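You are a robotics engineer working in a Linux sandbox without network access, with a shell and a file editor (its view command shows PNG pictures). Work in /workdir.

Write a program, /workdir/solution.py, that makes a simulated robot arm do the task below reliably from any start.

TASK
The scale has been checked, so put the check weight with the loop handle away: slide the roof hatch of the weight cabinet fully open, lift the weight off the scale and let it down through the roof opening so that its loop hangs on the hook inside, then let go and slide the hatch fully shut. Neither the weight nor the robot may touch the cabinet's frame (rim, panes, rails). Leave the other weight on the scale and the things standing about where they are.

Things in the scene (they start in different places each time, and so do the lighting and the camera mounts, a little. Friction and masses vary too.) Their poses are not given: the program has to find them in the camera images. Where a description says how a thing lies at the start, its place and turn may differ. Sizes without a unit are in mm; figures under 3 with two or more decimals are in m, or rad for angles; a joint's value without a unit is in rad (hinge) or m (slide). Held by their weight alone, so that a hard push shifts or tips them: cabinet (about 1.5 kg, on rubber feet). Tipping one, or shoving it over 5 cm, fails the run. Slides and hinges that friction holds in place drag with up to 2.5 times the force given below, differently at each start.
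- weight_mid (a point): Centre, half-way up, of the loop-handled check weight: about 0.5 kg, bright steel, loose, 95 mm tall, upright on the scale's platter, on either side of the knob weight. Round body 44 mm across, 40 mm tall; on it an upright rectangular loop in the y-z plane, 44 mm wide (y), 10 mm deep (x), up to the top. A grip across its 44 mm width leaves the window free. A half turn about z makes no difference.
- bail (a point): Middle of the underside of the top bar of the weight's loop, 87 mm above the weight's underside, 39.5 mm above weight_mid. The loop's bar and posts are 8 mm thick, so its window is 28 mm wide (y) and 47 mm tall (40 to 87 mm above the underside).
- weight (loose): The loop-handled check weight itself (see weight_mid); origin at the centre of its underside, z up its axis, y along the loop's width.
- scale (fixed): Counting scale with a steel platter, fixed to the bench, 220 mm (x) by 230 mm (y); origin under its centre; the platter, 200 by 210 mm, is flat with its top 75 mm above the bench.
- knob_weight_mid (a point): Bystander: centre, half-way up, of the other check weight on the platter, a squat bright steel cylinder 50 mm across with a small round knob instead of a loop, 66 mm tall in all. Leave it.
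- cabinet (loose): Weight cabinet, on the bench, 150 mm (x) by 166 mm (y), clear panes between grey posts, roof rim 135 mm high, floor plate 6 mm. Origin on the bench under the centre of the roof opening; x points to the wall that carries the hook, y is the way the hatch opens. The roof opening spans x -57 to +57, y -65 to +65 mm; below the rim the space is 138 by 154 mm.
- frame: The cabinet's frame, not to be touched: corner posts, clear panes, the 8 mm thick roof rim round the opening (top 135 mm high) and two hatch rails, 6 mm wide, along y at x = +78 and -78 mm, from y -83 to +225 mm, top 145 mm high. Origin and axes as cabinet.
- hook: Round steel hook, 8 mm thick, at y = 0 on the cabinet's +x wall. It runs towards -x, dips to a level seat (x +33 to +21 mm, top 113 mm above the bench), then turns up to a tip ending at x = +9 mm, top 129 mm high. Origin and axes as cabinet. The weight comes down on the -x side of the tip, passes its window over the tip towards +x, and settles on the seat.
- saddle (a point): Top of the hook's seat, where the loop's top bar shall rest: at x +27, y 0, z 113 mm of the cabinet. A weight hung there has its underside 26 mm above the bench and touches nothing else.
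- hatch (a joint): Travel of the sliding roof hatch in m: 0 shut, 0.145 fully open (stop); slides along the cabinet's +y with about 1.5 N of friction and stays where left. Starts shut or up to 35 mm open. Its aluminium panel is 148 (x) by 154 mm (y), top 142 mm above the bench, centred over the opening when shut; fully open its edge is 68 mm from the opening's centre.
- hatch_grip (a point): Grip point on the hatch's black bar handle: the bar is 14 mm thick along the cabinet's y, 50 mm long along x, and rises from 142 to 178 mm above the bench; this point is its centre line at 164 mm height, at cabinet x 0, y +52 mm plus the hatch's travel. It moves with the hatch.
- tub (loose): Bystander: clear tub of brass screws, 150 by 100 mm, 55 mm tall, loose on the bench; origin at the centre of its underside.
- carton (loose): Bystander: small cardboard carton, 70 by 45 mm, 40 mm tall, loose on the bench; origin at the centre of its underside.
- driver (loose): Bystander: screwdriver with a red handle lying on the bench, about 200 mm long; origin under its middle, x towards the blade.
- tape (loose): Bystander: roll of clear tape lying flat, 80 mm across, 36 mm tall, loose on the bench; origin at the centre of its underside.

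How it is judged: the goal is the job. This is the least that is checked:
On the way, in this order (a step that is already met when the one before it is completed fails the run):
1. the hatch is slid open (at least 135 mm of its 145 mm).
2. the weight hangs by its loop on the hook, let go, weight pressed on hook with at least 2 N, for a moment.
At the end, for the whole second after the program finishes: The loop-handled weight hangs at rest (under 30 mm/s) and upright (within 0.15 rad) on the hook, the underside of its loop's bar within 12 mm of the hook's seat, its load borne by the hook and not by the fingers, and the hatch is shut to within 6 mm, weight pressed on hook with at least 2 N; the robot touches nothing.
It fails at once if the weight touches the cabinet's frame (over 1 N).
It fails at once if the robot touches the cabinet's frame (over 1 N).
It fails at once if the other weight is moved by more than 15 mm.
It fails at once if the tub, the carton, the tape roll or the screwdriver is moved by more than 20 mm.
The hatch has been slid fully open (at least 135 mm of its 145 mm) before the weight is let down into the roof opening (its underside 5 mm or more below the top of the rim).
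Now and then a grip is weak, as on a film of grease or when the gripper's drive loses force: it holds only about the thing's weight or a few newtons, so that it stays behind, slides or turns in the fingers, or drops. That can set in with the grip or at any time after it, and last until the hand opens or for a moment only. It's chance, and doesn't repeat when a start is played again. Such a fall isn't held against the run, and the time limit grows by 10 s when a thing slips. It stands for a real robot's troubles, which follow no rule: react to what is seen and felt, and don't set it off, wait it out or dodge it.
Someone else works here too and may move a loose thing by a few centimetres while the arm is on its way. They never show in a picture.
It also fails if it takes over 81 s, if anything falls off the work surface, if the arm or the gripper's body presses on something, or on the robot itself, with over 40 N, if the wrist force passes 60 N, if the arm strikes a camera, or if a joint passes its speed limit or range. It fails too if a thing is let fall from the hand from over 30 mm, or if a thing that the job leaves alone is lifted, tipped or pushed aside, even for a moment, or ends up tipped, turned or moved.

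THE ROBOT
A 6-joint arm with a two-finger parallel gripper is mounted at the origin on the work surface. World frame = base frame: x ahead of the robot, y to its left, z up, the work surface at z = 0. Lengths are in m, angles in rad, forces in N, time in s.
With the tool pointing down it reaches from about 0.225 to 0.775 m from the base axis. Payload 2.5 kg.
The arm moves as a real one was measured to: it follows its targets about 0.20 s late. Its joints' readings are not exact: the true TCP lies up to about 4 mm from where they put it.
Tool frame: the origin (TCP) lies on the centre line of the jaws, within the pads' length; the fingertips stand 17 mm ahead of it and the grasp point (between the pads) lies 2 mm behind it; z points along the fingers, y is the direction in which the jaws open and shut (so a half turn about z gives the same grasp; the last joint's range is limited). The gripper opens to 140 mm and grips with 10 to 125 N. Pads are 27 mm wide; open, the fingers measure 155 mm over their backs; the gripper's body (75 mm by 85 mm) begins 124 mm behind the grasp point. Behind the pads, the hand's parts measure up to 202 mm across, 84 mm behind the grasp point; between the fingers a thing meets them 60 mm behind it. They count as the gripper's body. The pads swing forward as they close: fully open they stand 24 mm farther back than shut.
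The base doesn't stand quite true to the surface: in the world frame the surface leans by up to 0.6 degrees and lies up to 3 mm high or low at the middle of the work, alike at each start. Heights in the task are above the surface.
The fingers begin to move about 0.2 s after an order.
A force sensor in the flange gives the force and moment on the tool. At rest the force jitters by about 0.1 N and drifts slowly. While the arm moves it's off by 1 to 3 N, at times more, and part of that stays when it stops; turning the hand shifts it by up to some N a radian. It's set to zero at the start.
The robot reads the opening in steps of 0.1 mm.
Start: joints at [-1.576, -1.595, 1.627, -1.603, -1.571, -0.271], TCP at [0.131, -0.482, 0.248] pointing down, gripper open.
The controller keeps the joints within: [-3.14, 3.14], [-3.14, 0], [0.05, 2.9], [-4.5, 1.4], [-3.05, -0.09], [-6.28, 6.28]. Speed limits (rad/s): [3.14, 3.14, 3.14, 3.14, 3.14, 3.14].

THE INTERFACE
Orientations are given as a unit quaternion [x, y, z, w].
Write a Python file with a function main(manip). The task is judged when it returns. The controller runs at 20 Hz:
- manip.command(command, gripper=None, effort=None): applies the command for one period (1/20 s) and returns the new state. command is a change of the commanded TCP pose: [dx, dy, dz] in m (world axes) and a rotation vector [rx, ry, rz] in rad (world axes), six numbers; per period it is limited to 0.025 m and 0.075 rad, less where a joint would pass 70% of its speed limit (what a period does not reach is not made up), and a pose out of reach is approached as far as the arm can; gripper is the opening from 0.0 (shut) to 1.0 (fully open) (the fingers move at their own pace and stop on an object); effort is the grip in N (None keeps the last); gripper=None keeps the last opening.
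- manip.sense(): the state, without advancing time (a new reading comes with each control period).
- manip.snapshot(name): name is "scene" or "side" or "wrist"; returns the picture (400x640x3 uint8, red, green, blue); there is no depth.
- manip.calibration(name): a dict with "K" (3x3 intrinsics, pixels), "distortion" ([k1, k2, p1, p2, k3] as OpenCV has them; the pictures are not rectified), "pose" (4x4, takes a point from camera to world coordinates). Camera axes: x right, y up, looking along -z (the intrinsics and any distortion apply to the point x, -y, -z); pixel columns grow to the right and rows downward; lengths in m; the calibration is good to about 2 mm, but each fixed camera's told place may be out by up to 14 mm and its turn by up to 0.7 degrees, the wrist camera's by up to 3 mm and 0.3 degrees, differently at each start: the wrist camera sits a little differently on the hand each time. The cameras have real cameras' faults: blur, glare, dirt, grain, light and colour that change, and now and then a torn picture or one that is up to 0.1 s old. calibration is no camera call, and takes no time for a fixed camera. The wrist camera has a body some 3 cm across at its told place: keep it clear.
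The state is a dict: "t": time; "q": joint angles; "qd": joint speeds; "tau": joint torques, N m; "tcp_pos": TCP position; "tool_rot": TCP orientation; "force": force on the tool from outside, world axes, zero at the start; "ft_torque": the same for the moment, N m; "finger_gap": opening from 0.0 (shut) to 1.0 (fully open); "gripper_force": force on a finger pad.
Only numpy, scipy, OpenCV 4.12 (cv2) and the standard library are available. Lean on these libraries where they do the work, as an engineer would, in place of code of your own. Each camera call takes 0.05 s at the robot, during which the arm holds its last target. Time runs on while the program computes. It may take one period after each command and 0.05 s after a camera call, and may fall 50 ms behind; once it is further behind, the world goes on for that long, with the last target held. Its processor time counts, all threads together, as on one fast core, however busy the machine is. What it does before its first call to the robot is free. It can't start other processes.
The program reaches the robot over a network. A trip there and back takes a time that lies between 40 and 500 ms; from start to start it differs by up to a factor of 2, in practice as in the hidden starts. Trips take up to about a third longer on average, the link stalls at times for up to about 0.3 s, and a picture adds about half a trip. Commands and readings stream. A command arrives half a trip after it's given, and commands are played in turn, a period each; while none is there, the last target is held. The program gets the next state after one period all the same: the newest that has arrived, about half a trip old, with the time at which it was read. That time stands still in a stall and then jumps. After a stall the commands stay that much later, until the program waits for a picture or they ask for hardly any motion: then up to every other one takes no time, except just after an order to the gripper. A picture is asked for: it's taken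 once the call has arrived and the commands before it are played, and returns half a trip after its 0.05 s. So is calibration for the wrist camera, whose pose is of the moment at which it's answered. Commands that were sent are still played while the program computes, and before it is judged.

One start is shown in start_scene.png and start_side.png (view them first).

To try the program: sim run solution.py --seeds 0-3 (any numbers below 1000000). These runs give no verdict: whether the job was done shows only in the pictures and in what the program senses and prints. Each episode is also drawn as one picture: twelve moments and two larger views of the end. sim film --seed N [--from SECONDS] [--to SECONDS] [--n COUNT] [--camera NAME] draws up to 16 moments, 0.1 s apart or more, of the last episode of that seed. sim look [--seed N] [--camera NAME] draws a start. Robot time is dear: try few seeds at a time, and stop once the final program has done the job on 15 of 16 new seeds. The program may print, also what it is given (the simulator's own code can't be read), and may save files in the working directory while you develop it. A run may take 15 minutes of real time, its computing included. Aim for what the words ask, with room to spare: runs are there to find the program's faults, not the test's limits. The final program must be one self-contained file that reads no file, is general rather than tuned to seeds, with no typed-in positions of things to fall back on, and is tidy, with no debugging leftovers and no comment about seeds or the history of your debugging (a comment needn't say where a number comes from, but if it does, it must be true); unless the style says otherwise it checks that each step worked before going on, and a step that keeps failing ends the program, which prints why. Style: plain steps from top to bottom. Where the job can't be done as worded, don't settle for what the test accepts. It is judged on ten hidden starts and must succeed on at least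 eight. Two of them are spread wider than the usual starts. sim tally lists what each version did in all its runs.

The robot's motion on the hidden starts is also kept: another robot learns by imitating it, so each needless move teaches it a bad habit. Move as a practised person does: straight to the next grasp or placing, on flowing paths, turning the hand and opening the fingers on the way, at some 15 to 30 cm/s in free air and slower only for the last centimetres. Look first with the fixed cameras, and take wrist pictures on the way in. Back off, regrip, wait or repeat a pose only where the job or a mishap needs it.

View /workdir/start_scene.png

View /workdir/start_side.png

```bash
cd /workdir; ls -la; sim --help; nproc; python3 -c "import cv2,scipy,numpy;print(cv2.__version__,scipy.__version__,numpy.__version__)"
```

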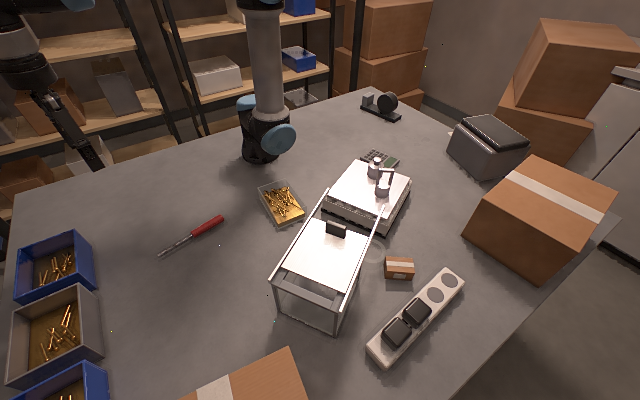

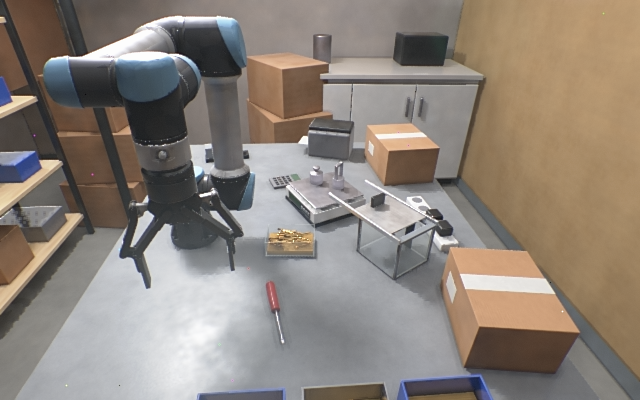

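```text
total 636
drwxr-xr-x  3 agent agent   4096 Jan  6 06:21 .
drwxr-xr-x 23 root  root    4096 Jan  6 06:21 ..
drwxr-xr-x  2 agent agent   4096 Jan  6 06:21 pics
-rw-r--r--  1 agent agent 319514 Jan  1  1970 start_scene.png
-rw-r--r--  1 agent agent 312663 Jan  1  1970 start_side.png
usage: sim [-h] {run,look,film,tally} ...

positional arguments:
  {run,look,film,tally}

options:
  -h, --help            show this help message and exit
4
4.12.0 1.16.1 2.3.5
```

```bash
cd /workdir; for c in run look film tally; do sim $c --help; done; ls pics; sim tally
```

```bash
cd /workdir; mkdir -p d; cat > p0.py <<'E'
import numpy as np, cv2, pickle, time, os
def main(m):
    s=m.sense(); print(s)
    out={}
    for n in ("scene","side","wrist"):
        c=m.calibration(n); print(n,c); out[n]=(m.snapshot(n),c); print(m.sense()['t'])
    out['s']=s
    k=len(os.listdir('d'))
    pickle.dump(out,open(f'd/s{k}.pkl','wb'))
E
sim run p0.py --seeds 0; ls d pics
```

```text
usage: sim run [-h] [--seeds SEEDS] [--film] program

positional arguments:
  program

options:
  -h, --help     show this help message and exit
  --seeds SEEDS
  --film
usage: sim look [-h] [--seed SEED] [--camera CAMERA]

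options:
  -h, --help       show this help message and exit
  --seed SEED
  --camera CAMERA
usage: sim film [-h] [--seed SEED] [--from START] [--to STOP] [--n N]
                [--camera CAMERA]

options:
  -h, --help       show this help message and exit
  --seed SEED
  --from START
  --to STOP
  --n N
  --camera CAMERA
usage: sim tally [-h] [program]

positional arguments:
  program

options:
  -h, --help  show this help message and exit
no runs yet
```

```text
seed 0: ran (1.68 s)
  peaks (forces smoothed over 0.04 s; joint_speed as a share of its limit): {'wrist_N': 0.02, 'joint_speed': 0.0}
  printed:
    {'t': 0.0, 'q': array([-1.576308, -1.5945  ,  1.6272  , -1.6035  , -1.5708  , -0.271308]), 'qd': array([ 0.00116644, -0.00055314, -0.00105319, -0.00171919, -0.00059106,
           -0.00034317]), 'tau': array([-2.21839798e-01, -2.21239584e+01, -2.37305053e+01, -2.68194019e+00,
           -7.67478027e-03,  9.30051991e-03]), 'tcp_pos': array([ 0.1313417 , -0.48244976,  0.24819886]), 'tool_rot': array([ 7.94568346e-01, -6.07174722e-01, -3.58351808e-07,  2.57250886e-06]), 'force': array([0., 0., 0.]), 'ft_torque': array([-7.17702453e-05, -1.00983028e-03,  6.10856838e-04]), 'gripper_force': 0.0, 'finger_gap': 1.0004285714285712}
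    scene {'K': array([[280.59259259,   0.        , 319.5       ],
           [  0.        , 280.59259259, 199.5       ],
           [  0.        ,   0.        ,   1.        ]]), 'distortion': array([ 0.003 , -0.0001,  0.    ,  0.    ,  0.    ]), 'pose': array([[ 0.5469787 , -0.59826839,  0.58556744,  0.90005408],
           [ 0.83703351,  0.3793536 , -0.39429145, -0.34468627],
           [ 0.013755  ,  0.7058086 ,  0.70826903,  0.69068928],
           [ 0.        ,  0.        ,  0.        ,  1.        ]])}
    0.1
    side {'K': array([[363.125     ,   0.        , 321.375     ],
           [  0.        , 362.15      , 206.90833333],
           [  0.        ,   0.        ,   1.        ]]), 'distortion': array([-0.05182,  0.05373,  0.00024,  0.00125, -0.01751]), 'pose': array([[ 0.99293596,  0.05409321, -0.10560355,  0.3201149 ],
           [-0.11839396,  0.51030919, -0.85180244, -1.00786415],
           [ 0.00781374,  0.85828809,  0.51310866,  0.69964478],
           [ 0.        ,  0.        ,  0.        ,  1.        ]])}
    0.2083
    wrist {'K': array([[463.71,   0.  , 320.42],
           [  0.  , 463.77, 199.98],
           [  0.  ,   0.  ,   1.  ]]), 'distortion': array([ 6.880e-03, -5.563e-02, -2.800e-04,  6.000e-05,  3.767e-02]), 'pose': array([[-0.96477216,  0.25671489,  0.05755123,  0.12721226],
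           [-0.2630846 , -0.94229846, -0.20702682, -0.5582502 ],
           [ 0.00108357, -0.21487455,  0.97664106,  0.45550593],
           [ 0.        ,  0.        ,  0.        ,  1.        ]])}
    0.3667
1 run
d:
s0.pkl

pics:
```

```bash
cd /workdir; sed -i 's/; print(s)//; s/print(n,c); //; s/; print(m.sense()\[.t.\])//' p0.py; sed -i 's/    k=len(os.listdir(.d.))/    k=int(abs(out["scene"][1]["pose"][0,3])*1e7); print(k)/' p0.py; rm d/*; sim run p0.py --seeds 0-11 | grep -v peaks; ls d pics . 
```

```text
seed 0: ran (1.68 s)
  printed:
    9000540
seed 1: ran (1.67 s)
  printed:
    9066065
seed 2: ran (1.72 s)
  printed:
    9169416
seed 3: ran (1.78 s)
  printed:
    9187567
seed 4: ran (1.67 s)
  printed:
    9154309
seed 5: ran (1.67 s)
  printed:
    9103162
seed 6: ran (1.72 s)
  printed:
    9036550
seed 7: ran (1.67 s)
  printed:
    8924478
seed 8: ran (1.67 s)
  printed:
    9382521
seed 9: ran (1.71 s)
  printed:
    9029056
seed 10: ran (1.67 s)
  printed:
    9032205
seed 11: ran (1.68 s)
  printed:
    8934684
12 run
.:
d
p0.py
pics
start_scene.png
start_side.png

d:
s8924478.pkl
s8934684.pkl
s9000540.pkl
s9029056.pkl
s9032205.pkl
s9036550.pkl
s9066065.pkl
s9103162.pkl
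s9154309.pkl
s9169416.pkl
s9187567.pkl
s9382521.pkl

pics:
```

```bash
cd /workdir/d; i=0; for k in 9000540 9066065 9169416 9187567 9154309 9103162 9036550 8924478 9382521 9029056 9032205 8934684; do mv s$k.pkl start$i.pkl; i=$((i+1)); done; cd ..; python3 - <<'E'
import pickle,cv2,numpy as np
D=[pickle.load(open(f'd/start{i}.pkl','rb')) for i in range(12)]
for n in ('scene','side'):
    cv2.imwrite(f'{n}_all.png',np.vstack([np.hstack([D[r*3+c][n][0] for c in range(3)]) for r in range(4)])[:,:,::-1])
cv2.imwrite('w.png',np.hstack([D[0]['wrist'][0],D[1]['wrist'][0]])[:,:,::-1])
for d in D: print(d['scene'][1]['pose'][:3,3],d['side'][1]['pose'][:3,3],d['wrist'][1]['pose'][:3,3],d['s']['tcp_pos'])
E
```

View /workdir/scene_all.png

View /workdir/side_all.png

View /workdir/w.png

```text
[ 0.90005408 -0.34468627  0.69068928] [ 0.3201149  -1.00786415  0.69964478] [ 0.12721226 -0.5582502   0.45550593] [ 0.1313417  -0.48244976  0.24819886]
[ 0.90660659 -0.36349537  0.64458432] [ 0.31980499 -0.9944565   0.71510107] [ 0.12721095 -0.55825048  0.45550424] [ 0.13134749 -0.48244818  0.24819886]
[ 0.91694167 -0.33195518  0.66870928] [ 0.31814154 -0.98573172  0.73831351] [ 0.12721091 -0.55825333  0.45550212] [ 0.13134749 -0.48244818  0.24819886]
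[ 0.91875679 -0.34559975  0.67049578] [ 0.29945363 -0.97636698  0.70416342] [ 0.12721184 -0.55825088  0.45550492] [ 0.13134749 -0.48244818  0.24819886]
[ 0.91543094 -0.32297975  0.67709519] [ 0.33497322 -1.02443968  0.72979153] [ 0.12721042 -0.55824975  0.45550415] [ 0.13134749 -0.48244818  0.24819886]
[ 0.9103162  -0.35173265  0.67325944] [ 0.2983654  -0.99860871  0.72482268] [ 0.12721176 -0.55825318  0.4555032 ] [ 0.13134749 -0.48244818  0.24819886]
[ 0.90365509 -0.34369752  0.68212218] [ 0.3168574  -0.99990831  0.71923295] [ 0.12721118 -0.55825037  0.45550456] [ 0.1313417  -0.48244976  0.24819886]
[ 0.8924478  -0.35500579  0.64651027] [ 0.29955237 -1.00781403  0.72482973] [ 0.12720933 -0.55824925  0.45550328] [ 0.13134749 -0.48244818  0.24819886]
[ 0.93825211 -0.34042394  0.64624526] [ 0.33220116 -1.01089612  0.74392044] [ 0.12721079 -0.55825308  0.4555022 ] [ 0.13134749 -0.48244818  0.24819886]
[ 0.90290563 -0.33313319  0.65969656] [ 0.3316114  -0.98888292  0.71984064] [ 0.12721105 -0.55825326  0.45550234] [ 0.13134749 -0.48244818  0.24819886]
[ 0.90322059 -0.3324216   0.67275911] [ 0.33623942 -0.98238774  0.74420101] [ 0.12721172 -0.55825092  0.45550479] [ 0.13134749 -0.48244818  0.24819886]
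[ 0.89346844 -0.32600296  0.6696905 ] [ 0.32936804 -1.01100777  0.75095763] [ 0.12720936 -0.55825226  0.45550114] [ 0.13134747 -0.4824521   0.24820006]
```

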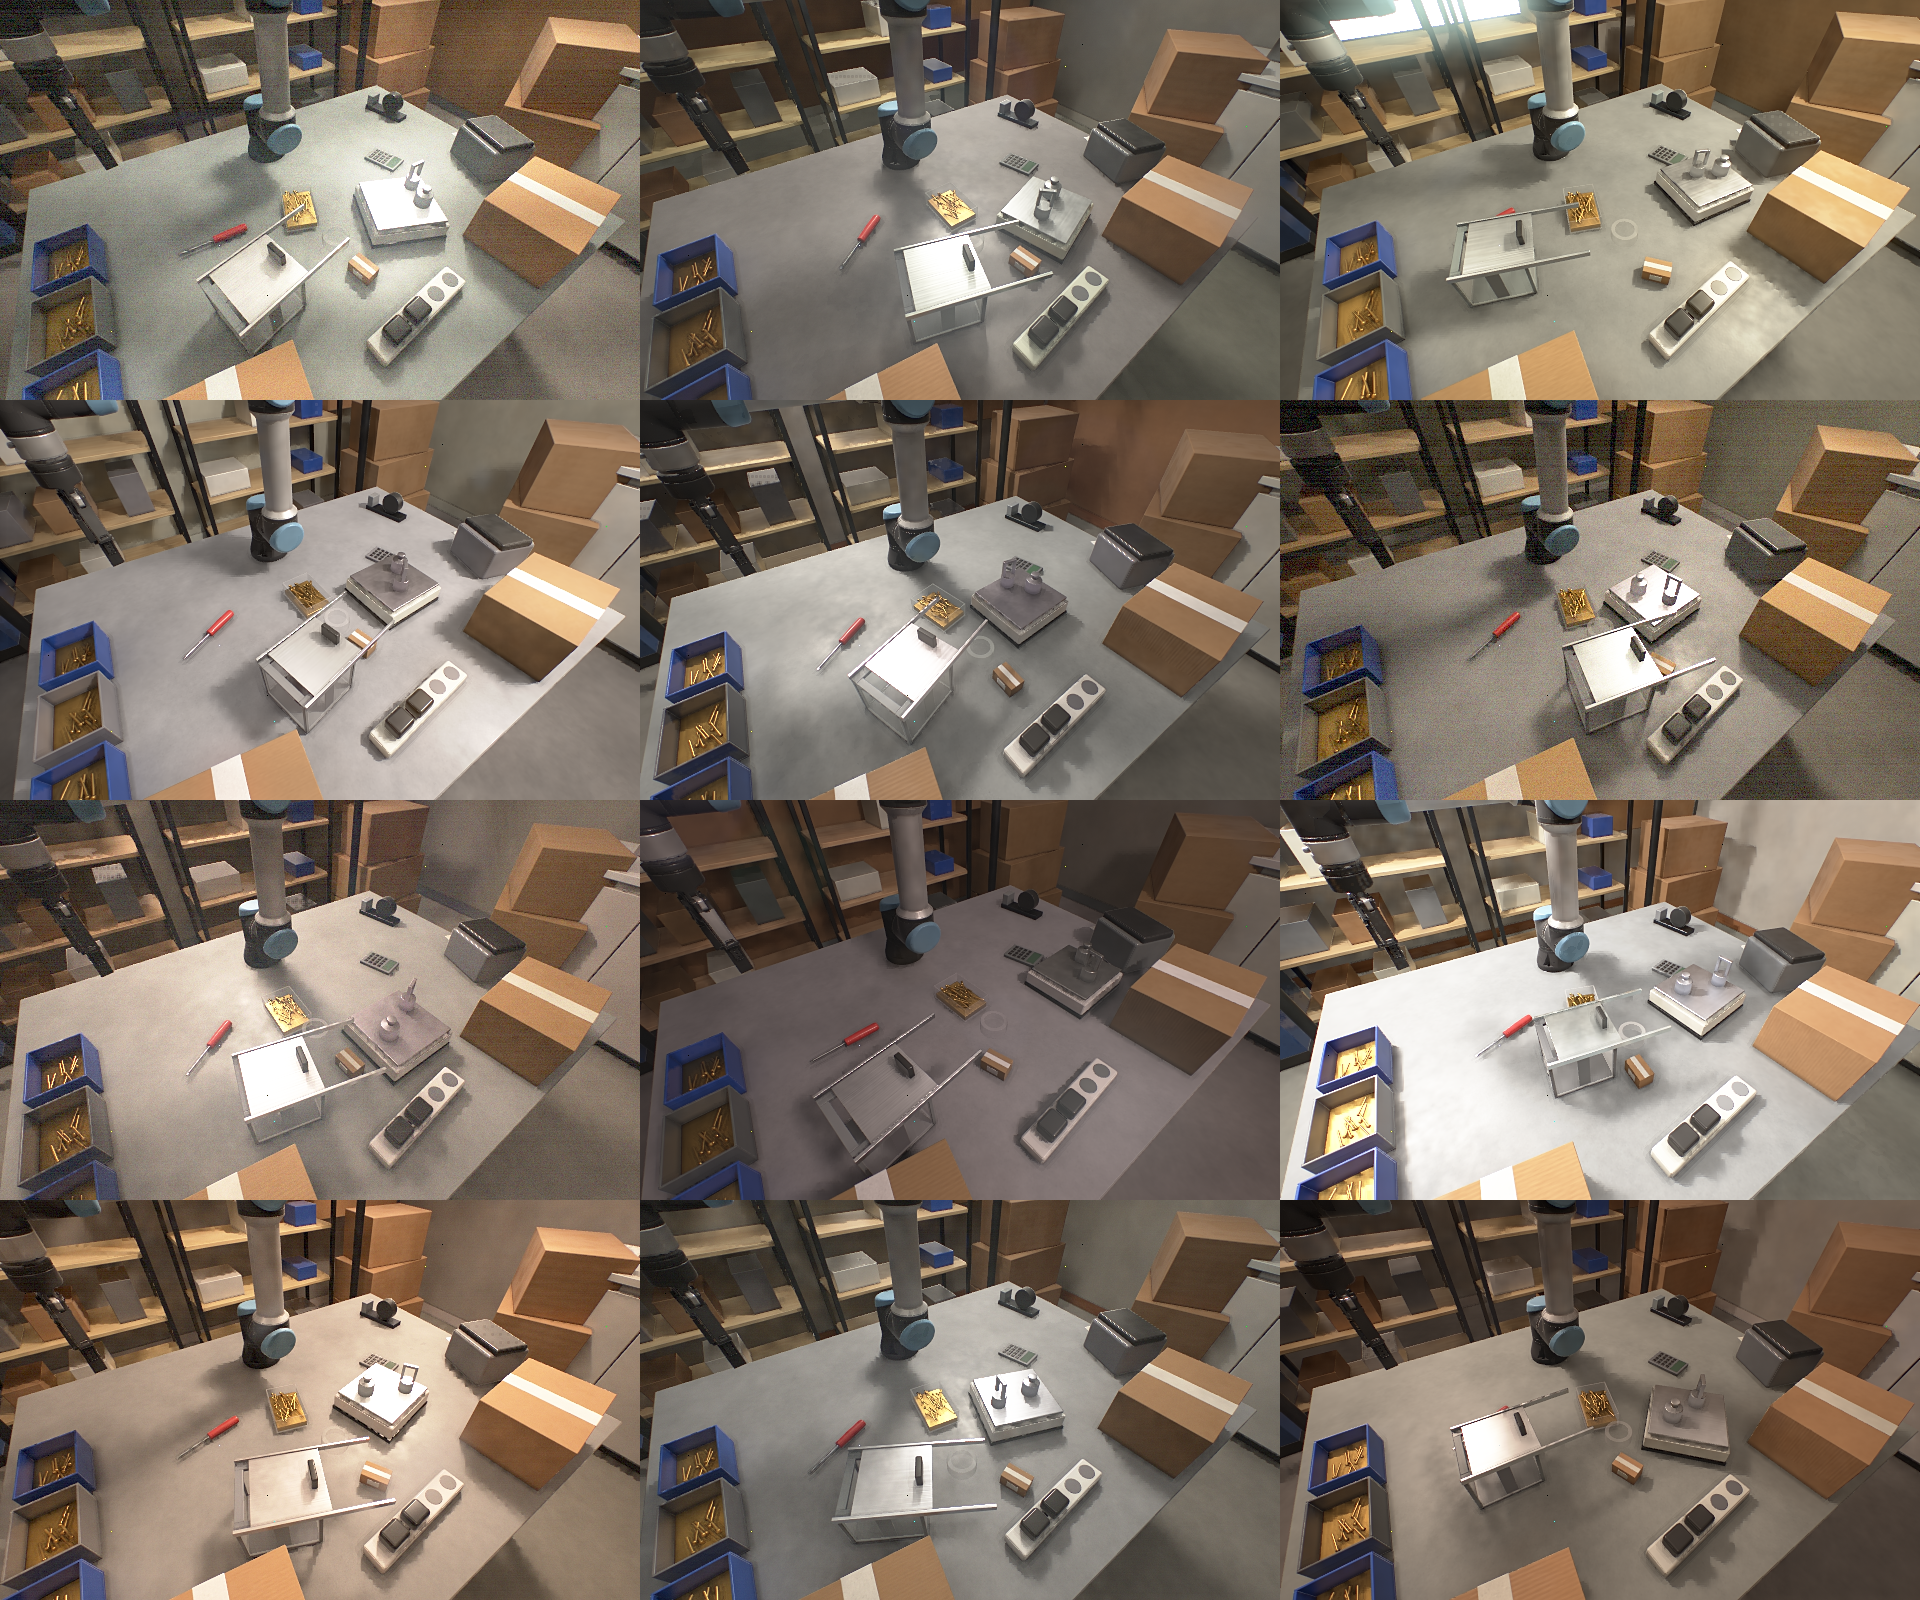

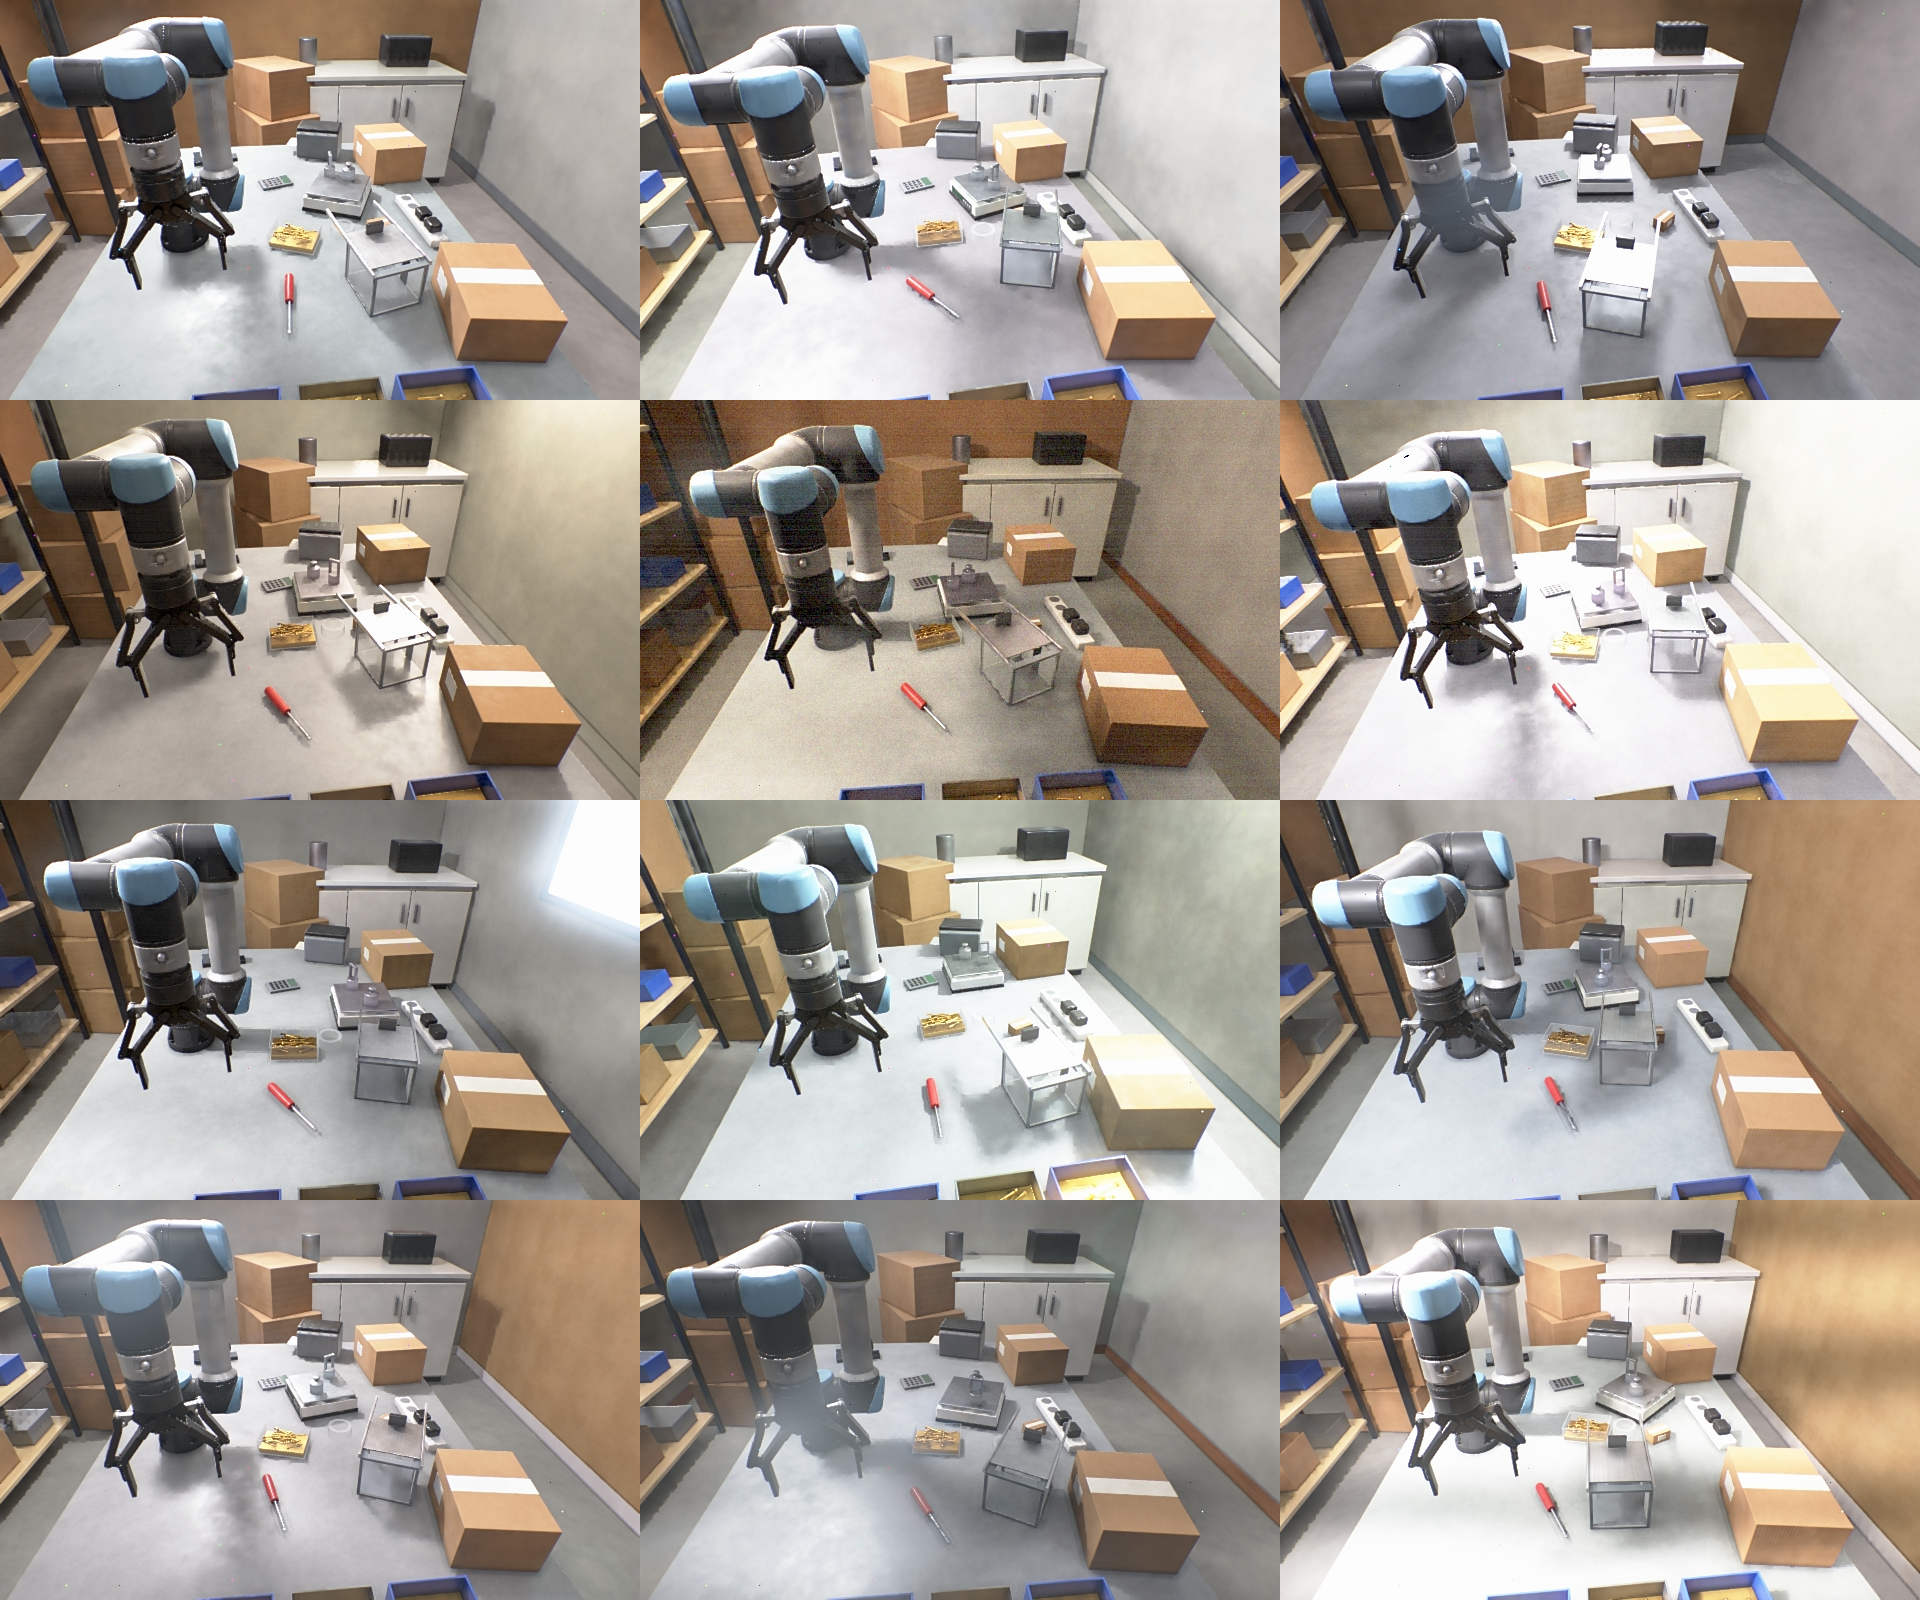

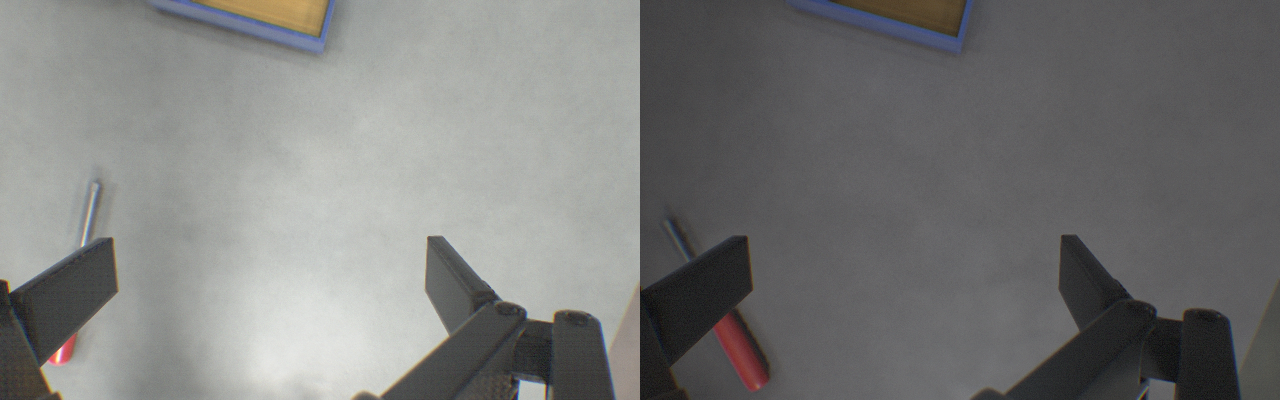

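```bash
cd /workdir; cat > u.py <<'E'
import pickle,cv2,numpy as np
def load(i): return pickle.load(open(f'd/start{i}.pkl','rb'))
def proj(c,P):
    T=c['pose']; q=(np.asarray(P,float)-T[:3,3])@T[:3,:3]; x=q[...,0]/-q[...,2]; y=q[...,1]/q[...,2]
    k1,k2,p1,p2,k3=c['distortion']; r=x*x+y*y; f=1+r*(k1+r*(k2+r*k3))
    K=c['K']; return np.stack([K[0,0]*(x*f+2*p1*x*y+p2*(r+2*x*x))+K[0,2],K[1,1]*(y*f+p1*(r+2*y*y)+2*p2*x*y)+K[1,2]],-1)
def ortho(im,c,z,x0,x1,y0,y1,s):
    X,Y=np.meshgrid(np.arange(x0,x1,s),np.arange(y1,y0,-s)); uv=proj(c,np.stack([X,Y,X*0+z],-1)).astype('f4')
    return cv2.remap(im,uv,None,cv2.INTER_CUBIC)
def grid(L,n):
    L=list(L)
    while len(L)%n: L.append(L[0]*0)
    return np.vstack([np.hstack(L[i:i+n]) for i in range(0,len(L),n)])
def save(n,im): cv2.imwrite(n,np.ascontiguousarray(im[:,:,::-1]))
E
python3 - <<'E'
from u import *
L=[]
for i in (0,2,7,8,11,5):
    d=load(i)
    for n in('scene','side'): L.append(ortho(*d[n],.143,.2,.85,-.45,.55,.002))
save('o.png',grid(L,6))
d=load(3);e=load(9)
save('z.png',grid([cv2.resize(a,None,fx=4,fy=4,interpolation=cv2.INTER_CUBIC) for a in (d['scene'][0][140:350,230:460],d['side'][0][130:340,250:480],e['scene'][0][150:360,220:450],e['side'][0][120:330,250:480])],2))
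E
```

View /workdir/o.png

View /workdir/z.png

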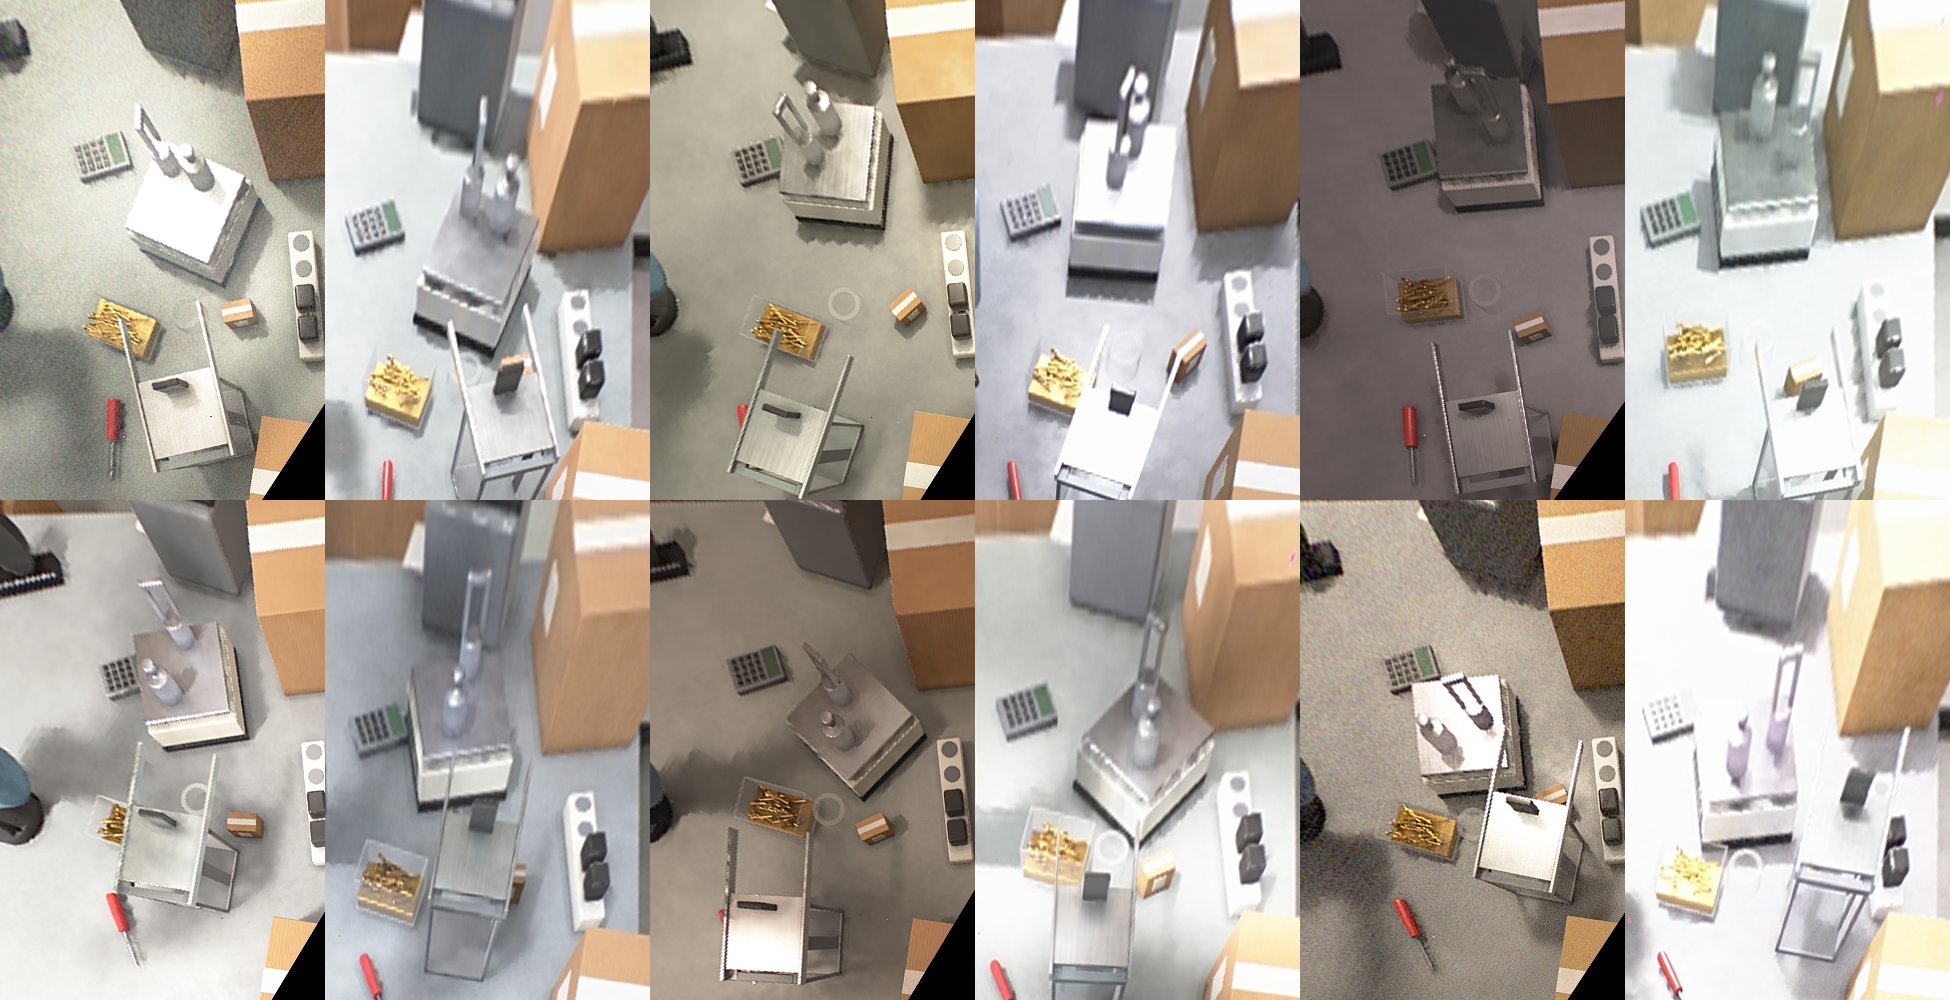

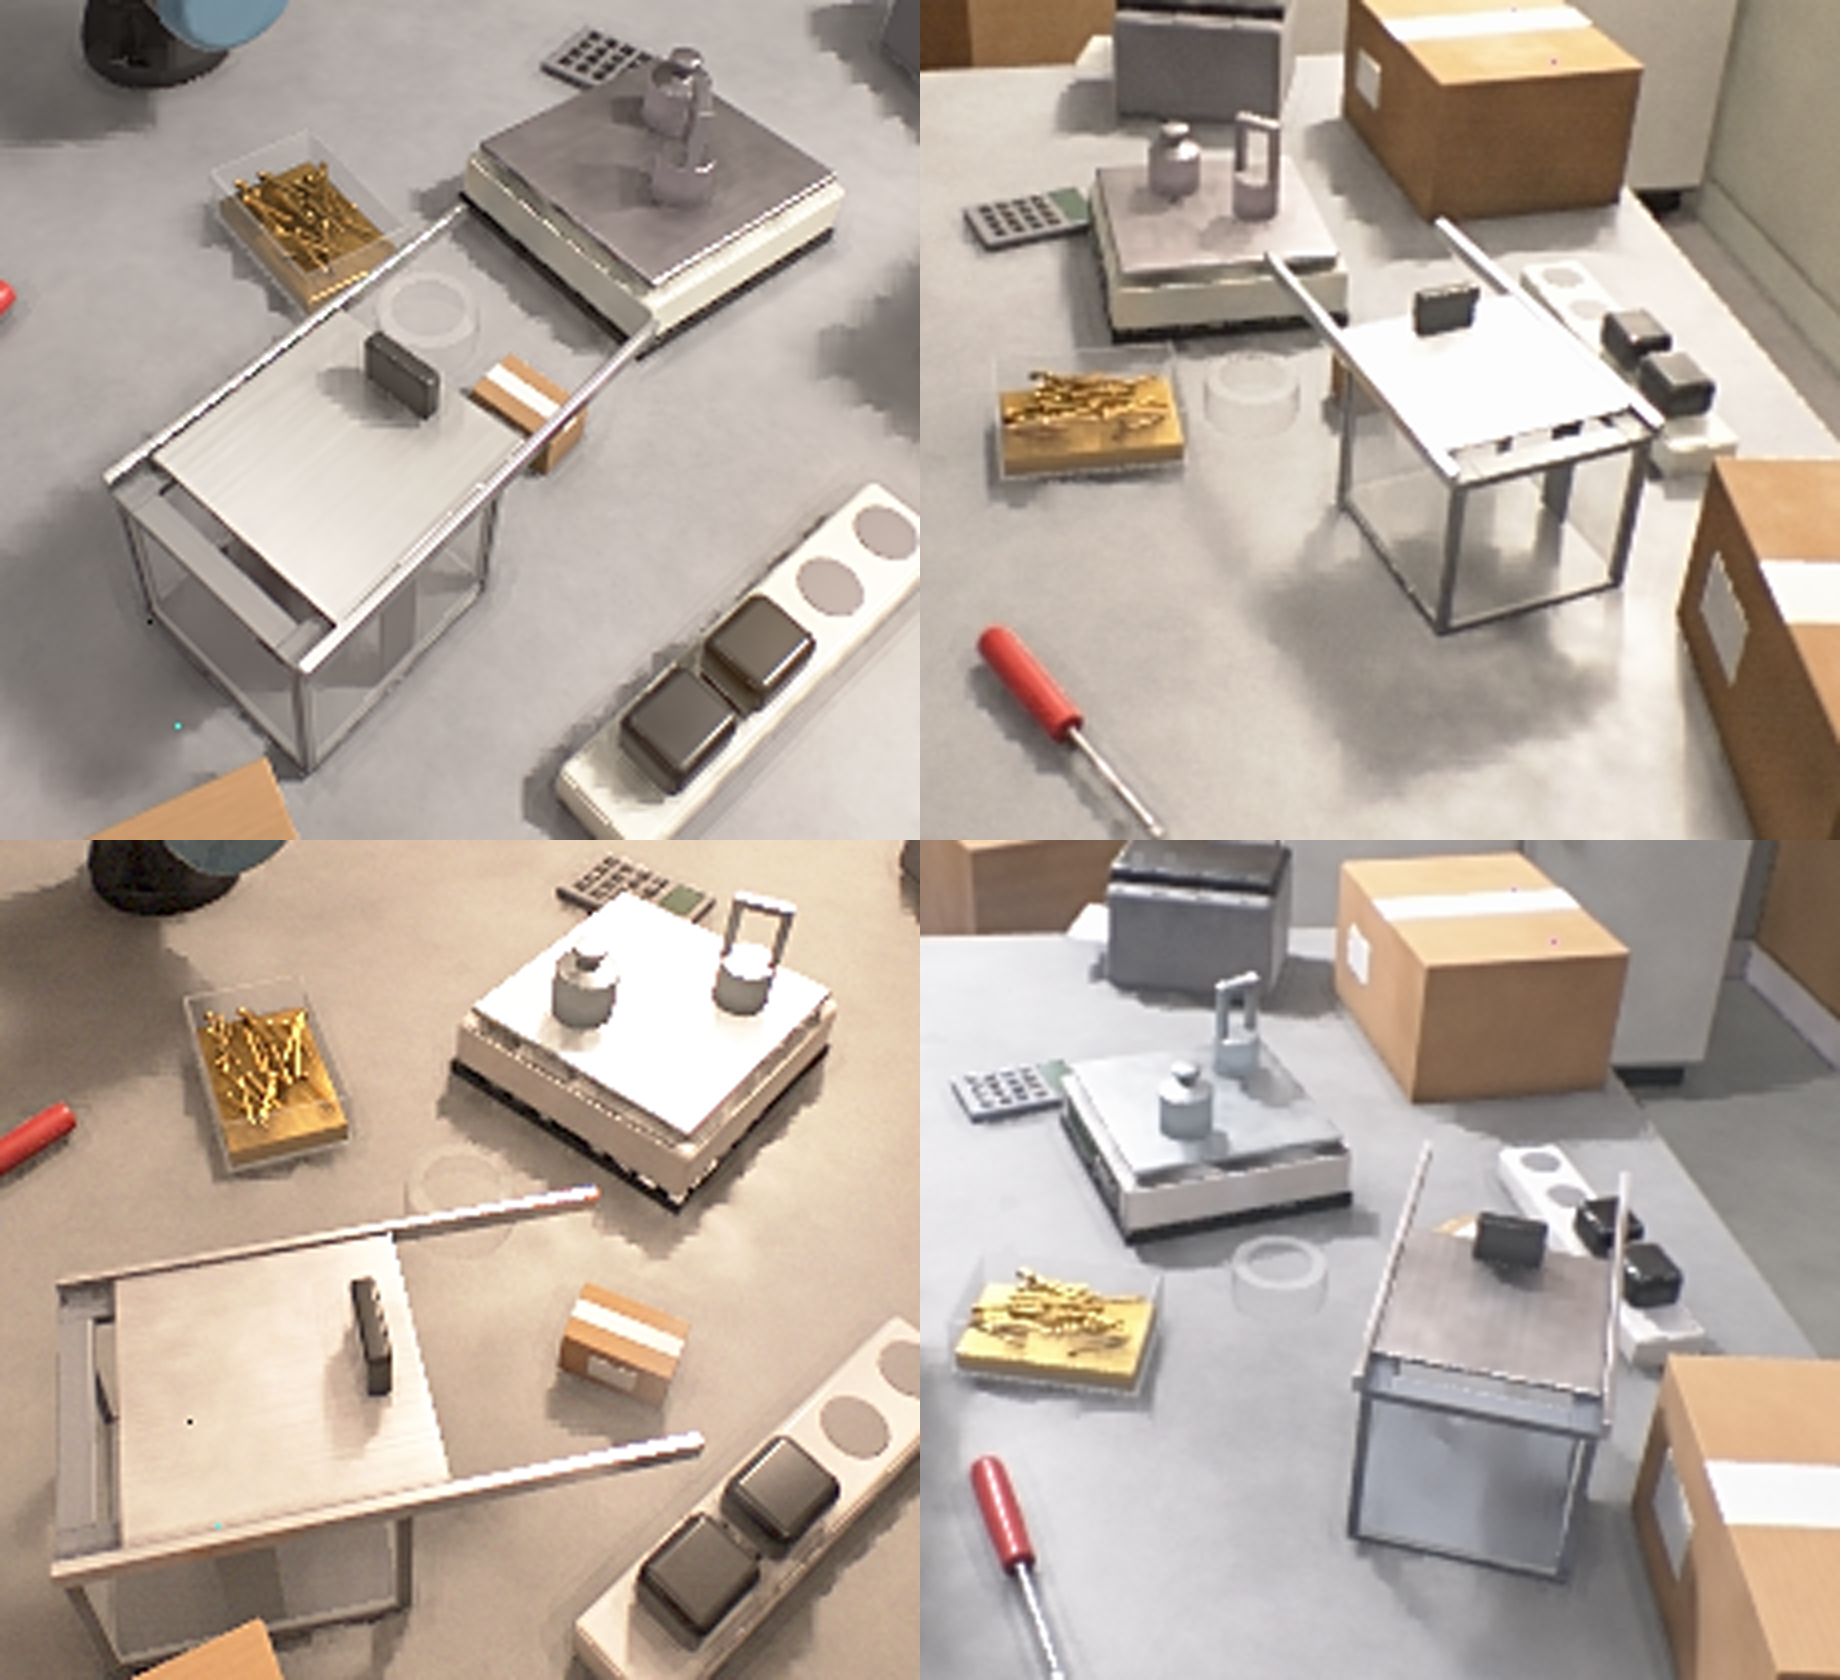

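```bash
cd /workdir; cat > c1.py <<'E'
from u import *
from scipy import fft
import time
CELL=.004; N=256; X0,Y0=.05,-.56; 
def tensor(im):
    g=cv2.GaussianBlur(im.astype('f4'),(0,0),.7)
    gx=cv2.Sobel(g,-1,1,0)/8; gy=cv2.Sobel(g,-1,0,1)/8
    e=gx*gx+gy*gy; c=max(4*np.median(e),2)
    return (gx+1j*gy)**2/(e+c)
def rect(a,b,z,sides='0123'):
    c=[(-a,-b),(a,-b),(a,b),(-a,b)]
    return [(c[i],c[(i+1)%4],z) for i in range(4) if str(i) in sides]
CAB=[((s*.078,-.083),(s*.078,.225),.143) for s in(-1,1)]+[((-.08,-.083),(.08,-.083),.135)]+rect(.075,.083,.003)+[((-.074,.094),(.074,.094),.143)]
SC=rect(.1,.105,.075)+rect(.11,.115,.005)+rect(.11,.115,.055)
def templ(M,yaws):
    out={}
    for z in set(m[2] for m in M):
        T=np.zeros((len(yaws),N,N),'c8')
        for k,y in enumerate(yaws):
            for a,b,zz in M:
                if zz!=z: continue
                a=complex(*a)*np.exp(1j*y)/CELL;b=complex(*b)*np.exp(1j*y)/CELL
                p=np.linspace(a,b,int(abs(b-a))); n=1j*(b-a)/abs(b-a)
                np.add.at(T[k],(np.round(p.imag).astype(int),np.round(p.real).astype(int)),n*n)
        out[z]=np.conj(fft.fft2(T))
    return out
def search(v,T):
    X,Y=np.meshgrid(X0+np.arange(N)*CELL,Y0+np.arange(N)*CELL*1); S=0
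    g=cv2.cvtColor(v[0],cv2.COLOR_RGB2GRAY)
    for z,t in T.items():
        uv=proj(v[1],np.stack([X,Y,X*0+z],-1)).astype('f4')
        S=S+fft.fft2(tensor(cv2.remap(g,uv,None,1,borderMode=cv2.BORDER_REPLICATE)).astype('c8'))*t
    return fft.ifft2(S).real
if __name__=='__main__':
  for M,yaws in((CAB,np.radians(np.arange(-180,180,3))),(SC,np.radians(np.arange(-90,90,3)))):
    T=templ(M,yaws)
    for i in range(12):
        d=load(i);t=time.time();r=[];SS=0
        for n in('scene','side','both'):
            if n!='both':
                S=search(d[n],T); SS=SS+np.array([cv2.dilate(s,np.ones((7,7))) if n=='side' else s for s in S])
            else: S=SS
            k,y,x=np.unravel_index(S.argmax(),S.shape); S2=S.copy(); S2[:,max(y-12,0):y+12,max(x-12,0):x+12]=0
            r.append('%.3f %.3f %4.0f s%.0f/%.0f'%(X0+x*CELL,Y0+y*CELL,np.degrees(yaws[k]),S.max(),S2.max()))
        print(i,' | '.join(r),round(time.time()-t,2))
E
python3 c1.py
```

```text
0 0.566 -0.292   12 s211/123 | 0.570 -0.304   12 s234/165 | 0.566 -0.292   12 s444/255 0.74
1 0.618 -0.204  -15 s224/145 | 0.606 -0.224  -18 s244/167 | 0.614 -0.204  -18 s457/280 0.46
2 0.458 -0.344  -18 s240/163 | 0.462 -0.340  -18 s241/185 | 0.458 -0.344  -18 s481/321 0.55
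3 0.614 -0.176   15 s177/140 | 0.614 -0.188   12 s207/154 | 0.614 -0.176   15 s382/247 0.46
4 0.554 -0.240   24 s179/156 | 0.550 -0.256   24 s146/129 | 0.554 -0.240   24 s318/239 0.48
5 0.642 -0.136  -12 s223/143 | 0.642 -0.124  165 s206/141 | 0.642 -0.136  -12 s416/263 0.48
6 0.586 -0.240  -12 s197/172 | 0.594 -0.228  -12 s220/151 | 0.586 -0.240  -12 s417/301 0.54
7 0.574 -0.348    9 s179/144 | 0.578 -0.340    9 s205/158 | 0.574 -0.348    9 s384/270 0.53
8 0.518 -0.164   -9 s217/174 | 0.502 -0.180   -9 s223/159 | 0.518 -0.164   -9 s416/236 0.55
9 0.614 -0.240  -21 s182/156 | 0.610 -0.240  -21 s245/182 | 0.614 -0.240  -21 s427/279 0.56
10 0.578 -0.300  -27 s198/177 | 0.578 -0.280  -30 s179/154 | 0.586 -0.284  -30 s370/284 0.66
11 0.430 -0.336   -3 s208/157 | 0.434 -0.316  177 s210/153 | 0.430 -0.332   -3 s394/279 0.53
0 0.542 -0.276  -78 s235/227 | 0.538 0.192  -24 s286/217 | 0.530 0.204  -24 s495/321 0.26
1 0.570 0.204   18 s333/233 | 0.570 0.188   18 s263/256 | 0.570 0.200   18 s591/406 0.27
2 0.810 0.344  -84 s293/286 | 0.522 0.332   -6 s331/327 | 0.510 0.328   -6 s559/485 0.26
3 0.470 0.228    3 s300/282 | 0.486 0.208  -90 s250/209 | 0.470 0.228    3 s521/368 0.28
4 0.450 0.200  -84 s260/238 | 0.458 0.188    6 s260/212 | 0.450 0.196    6 s515/330 0.32
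5 0.466 0.160    6 s294/230 | 0.466 0.176    6 s252/251 | 0.466 0.160    6 s532/347 0.26
6 0.838 0.152    0 s287/258 | 0.610 0.156    0 s293/250 | 0.598 0.144    0 s552/392 0.26
7 0.510 0.380    6 s310/275 | 0.510 0.376  -84 s392/270 | 0.518 0.376  -87 s674/540 0.26
8 0.510 0.296    9 s287/208 | 0.282 0.180    0 s242/233 | 0.510 0.296    9 s467/310 0.26
9 0.462 0.216   12 s331/236 | 0.462 0.212   12 s306/274 | 0.462 0.216   12 s636/426 0.27
10 0.502 0.164  -18 s363/246 | 0.506 0.180  -18 s350/247 | 0.502 0.164  -18 s712/431 0.26
11 0.558 0.180  -45 s332/226 | 0.574 0.216   48 s244/214 | 0.558 0.180  -45 s475/309 0.26
```

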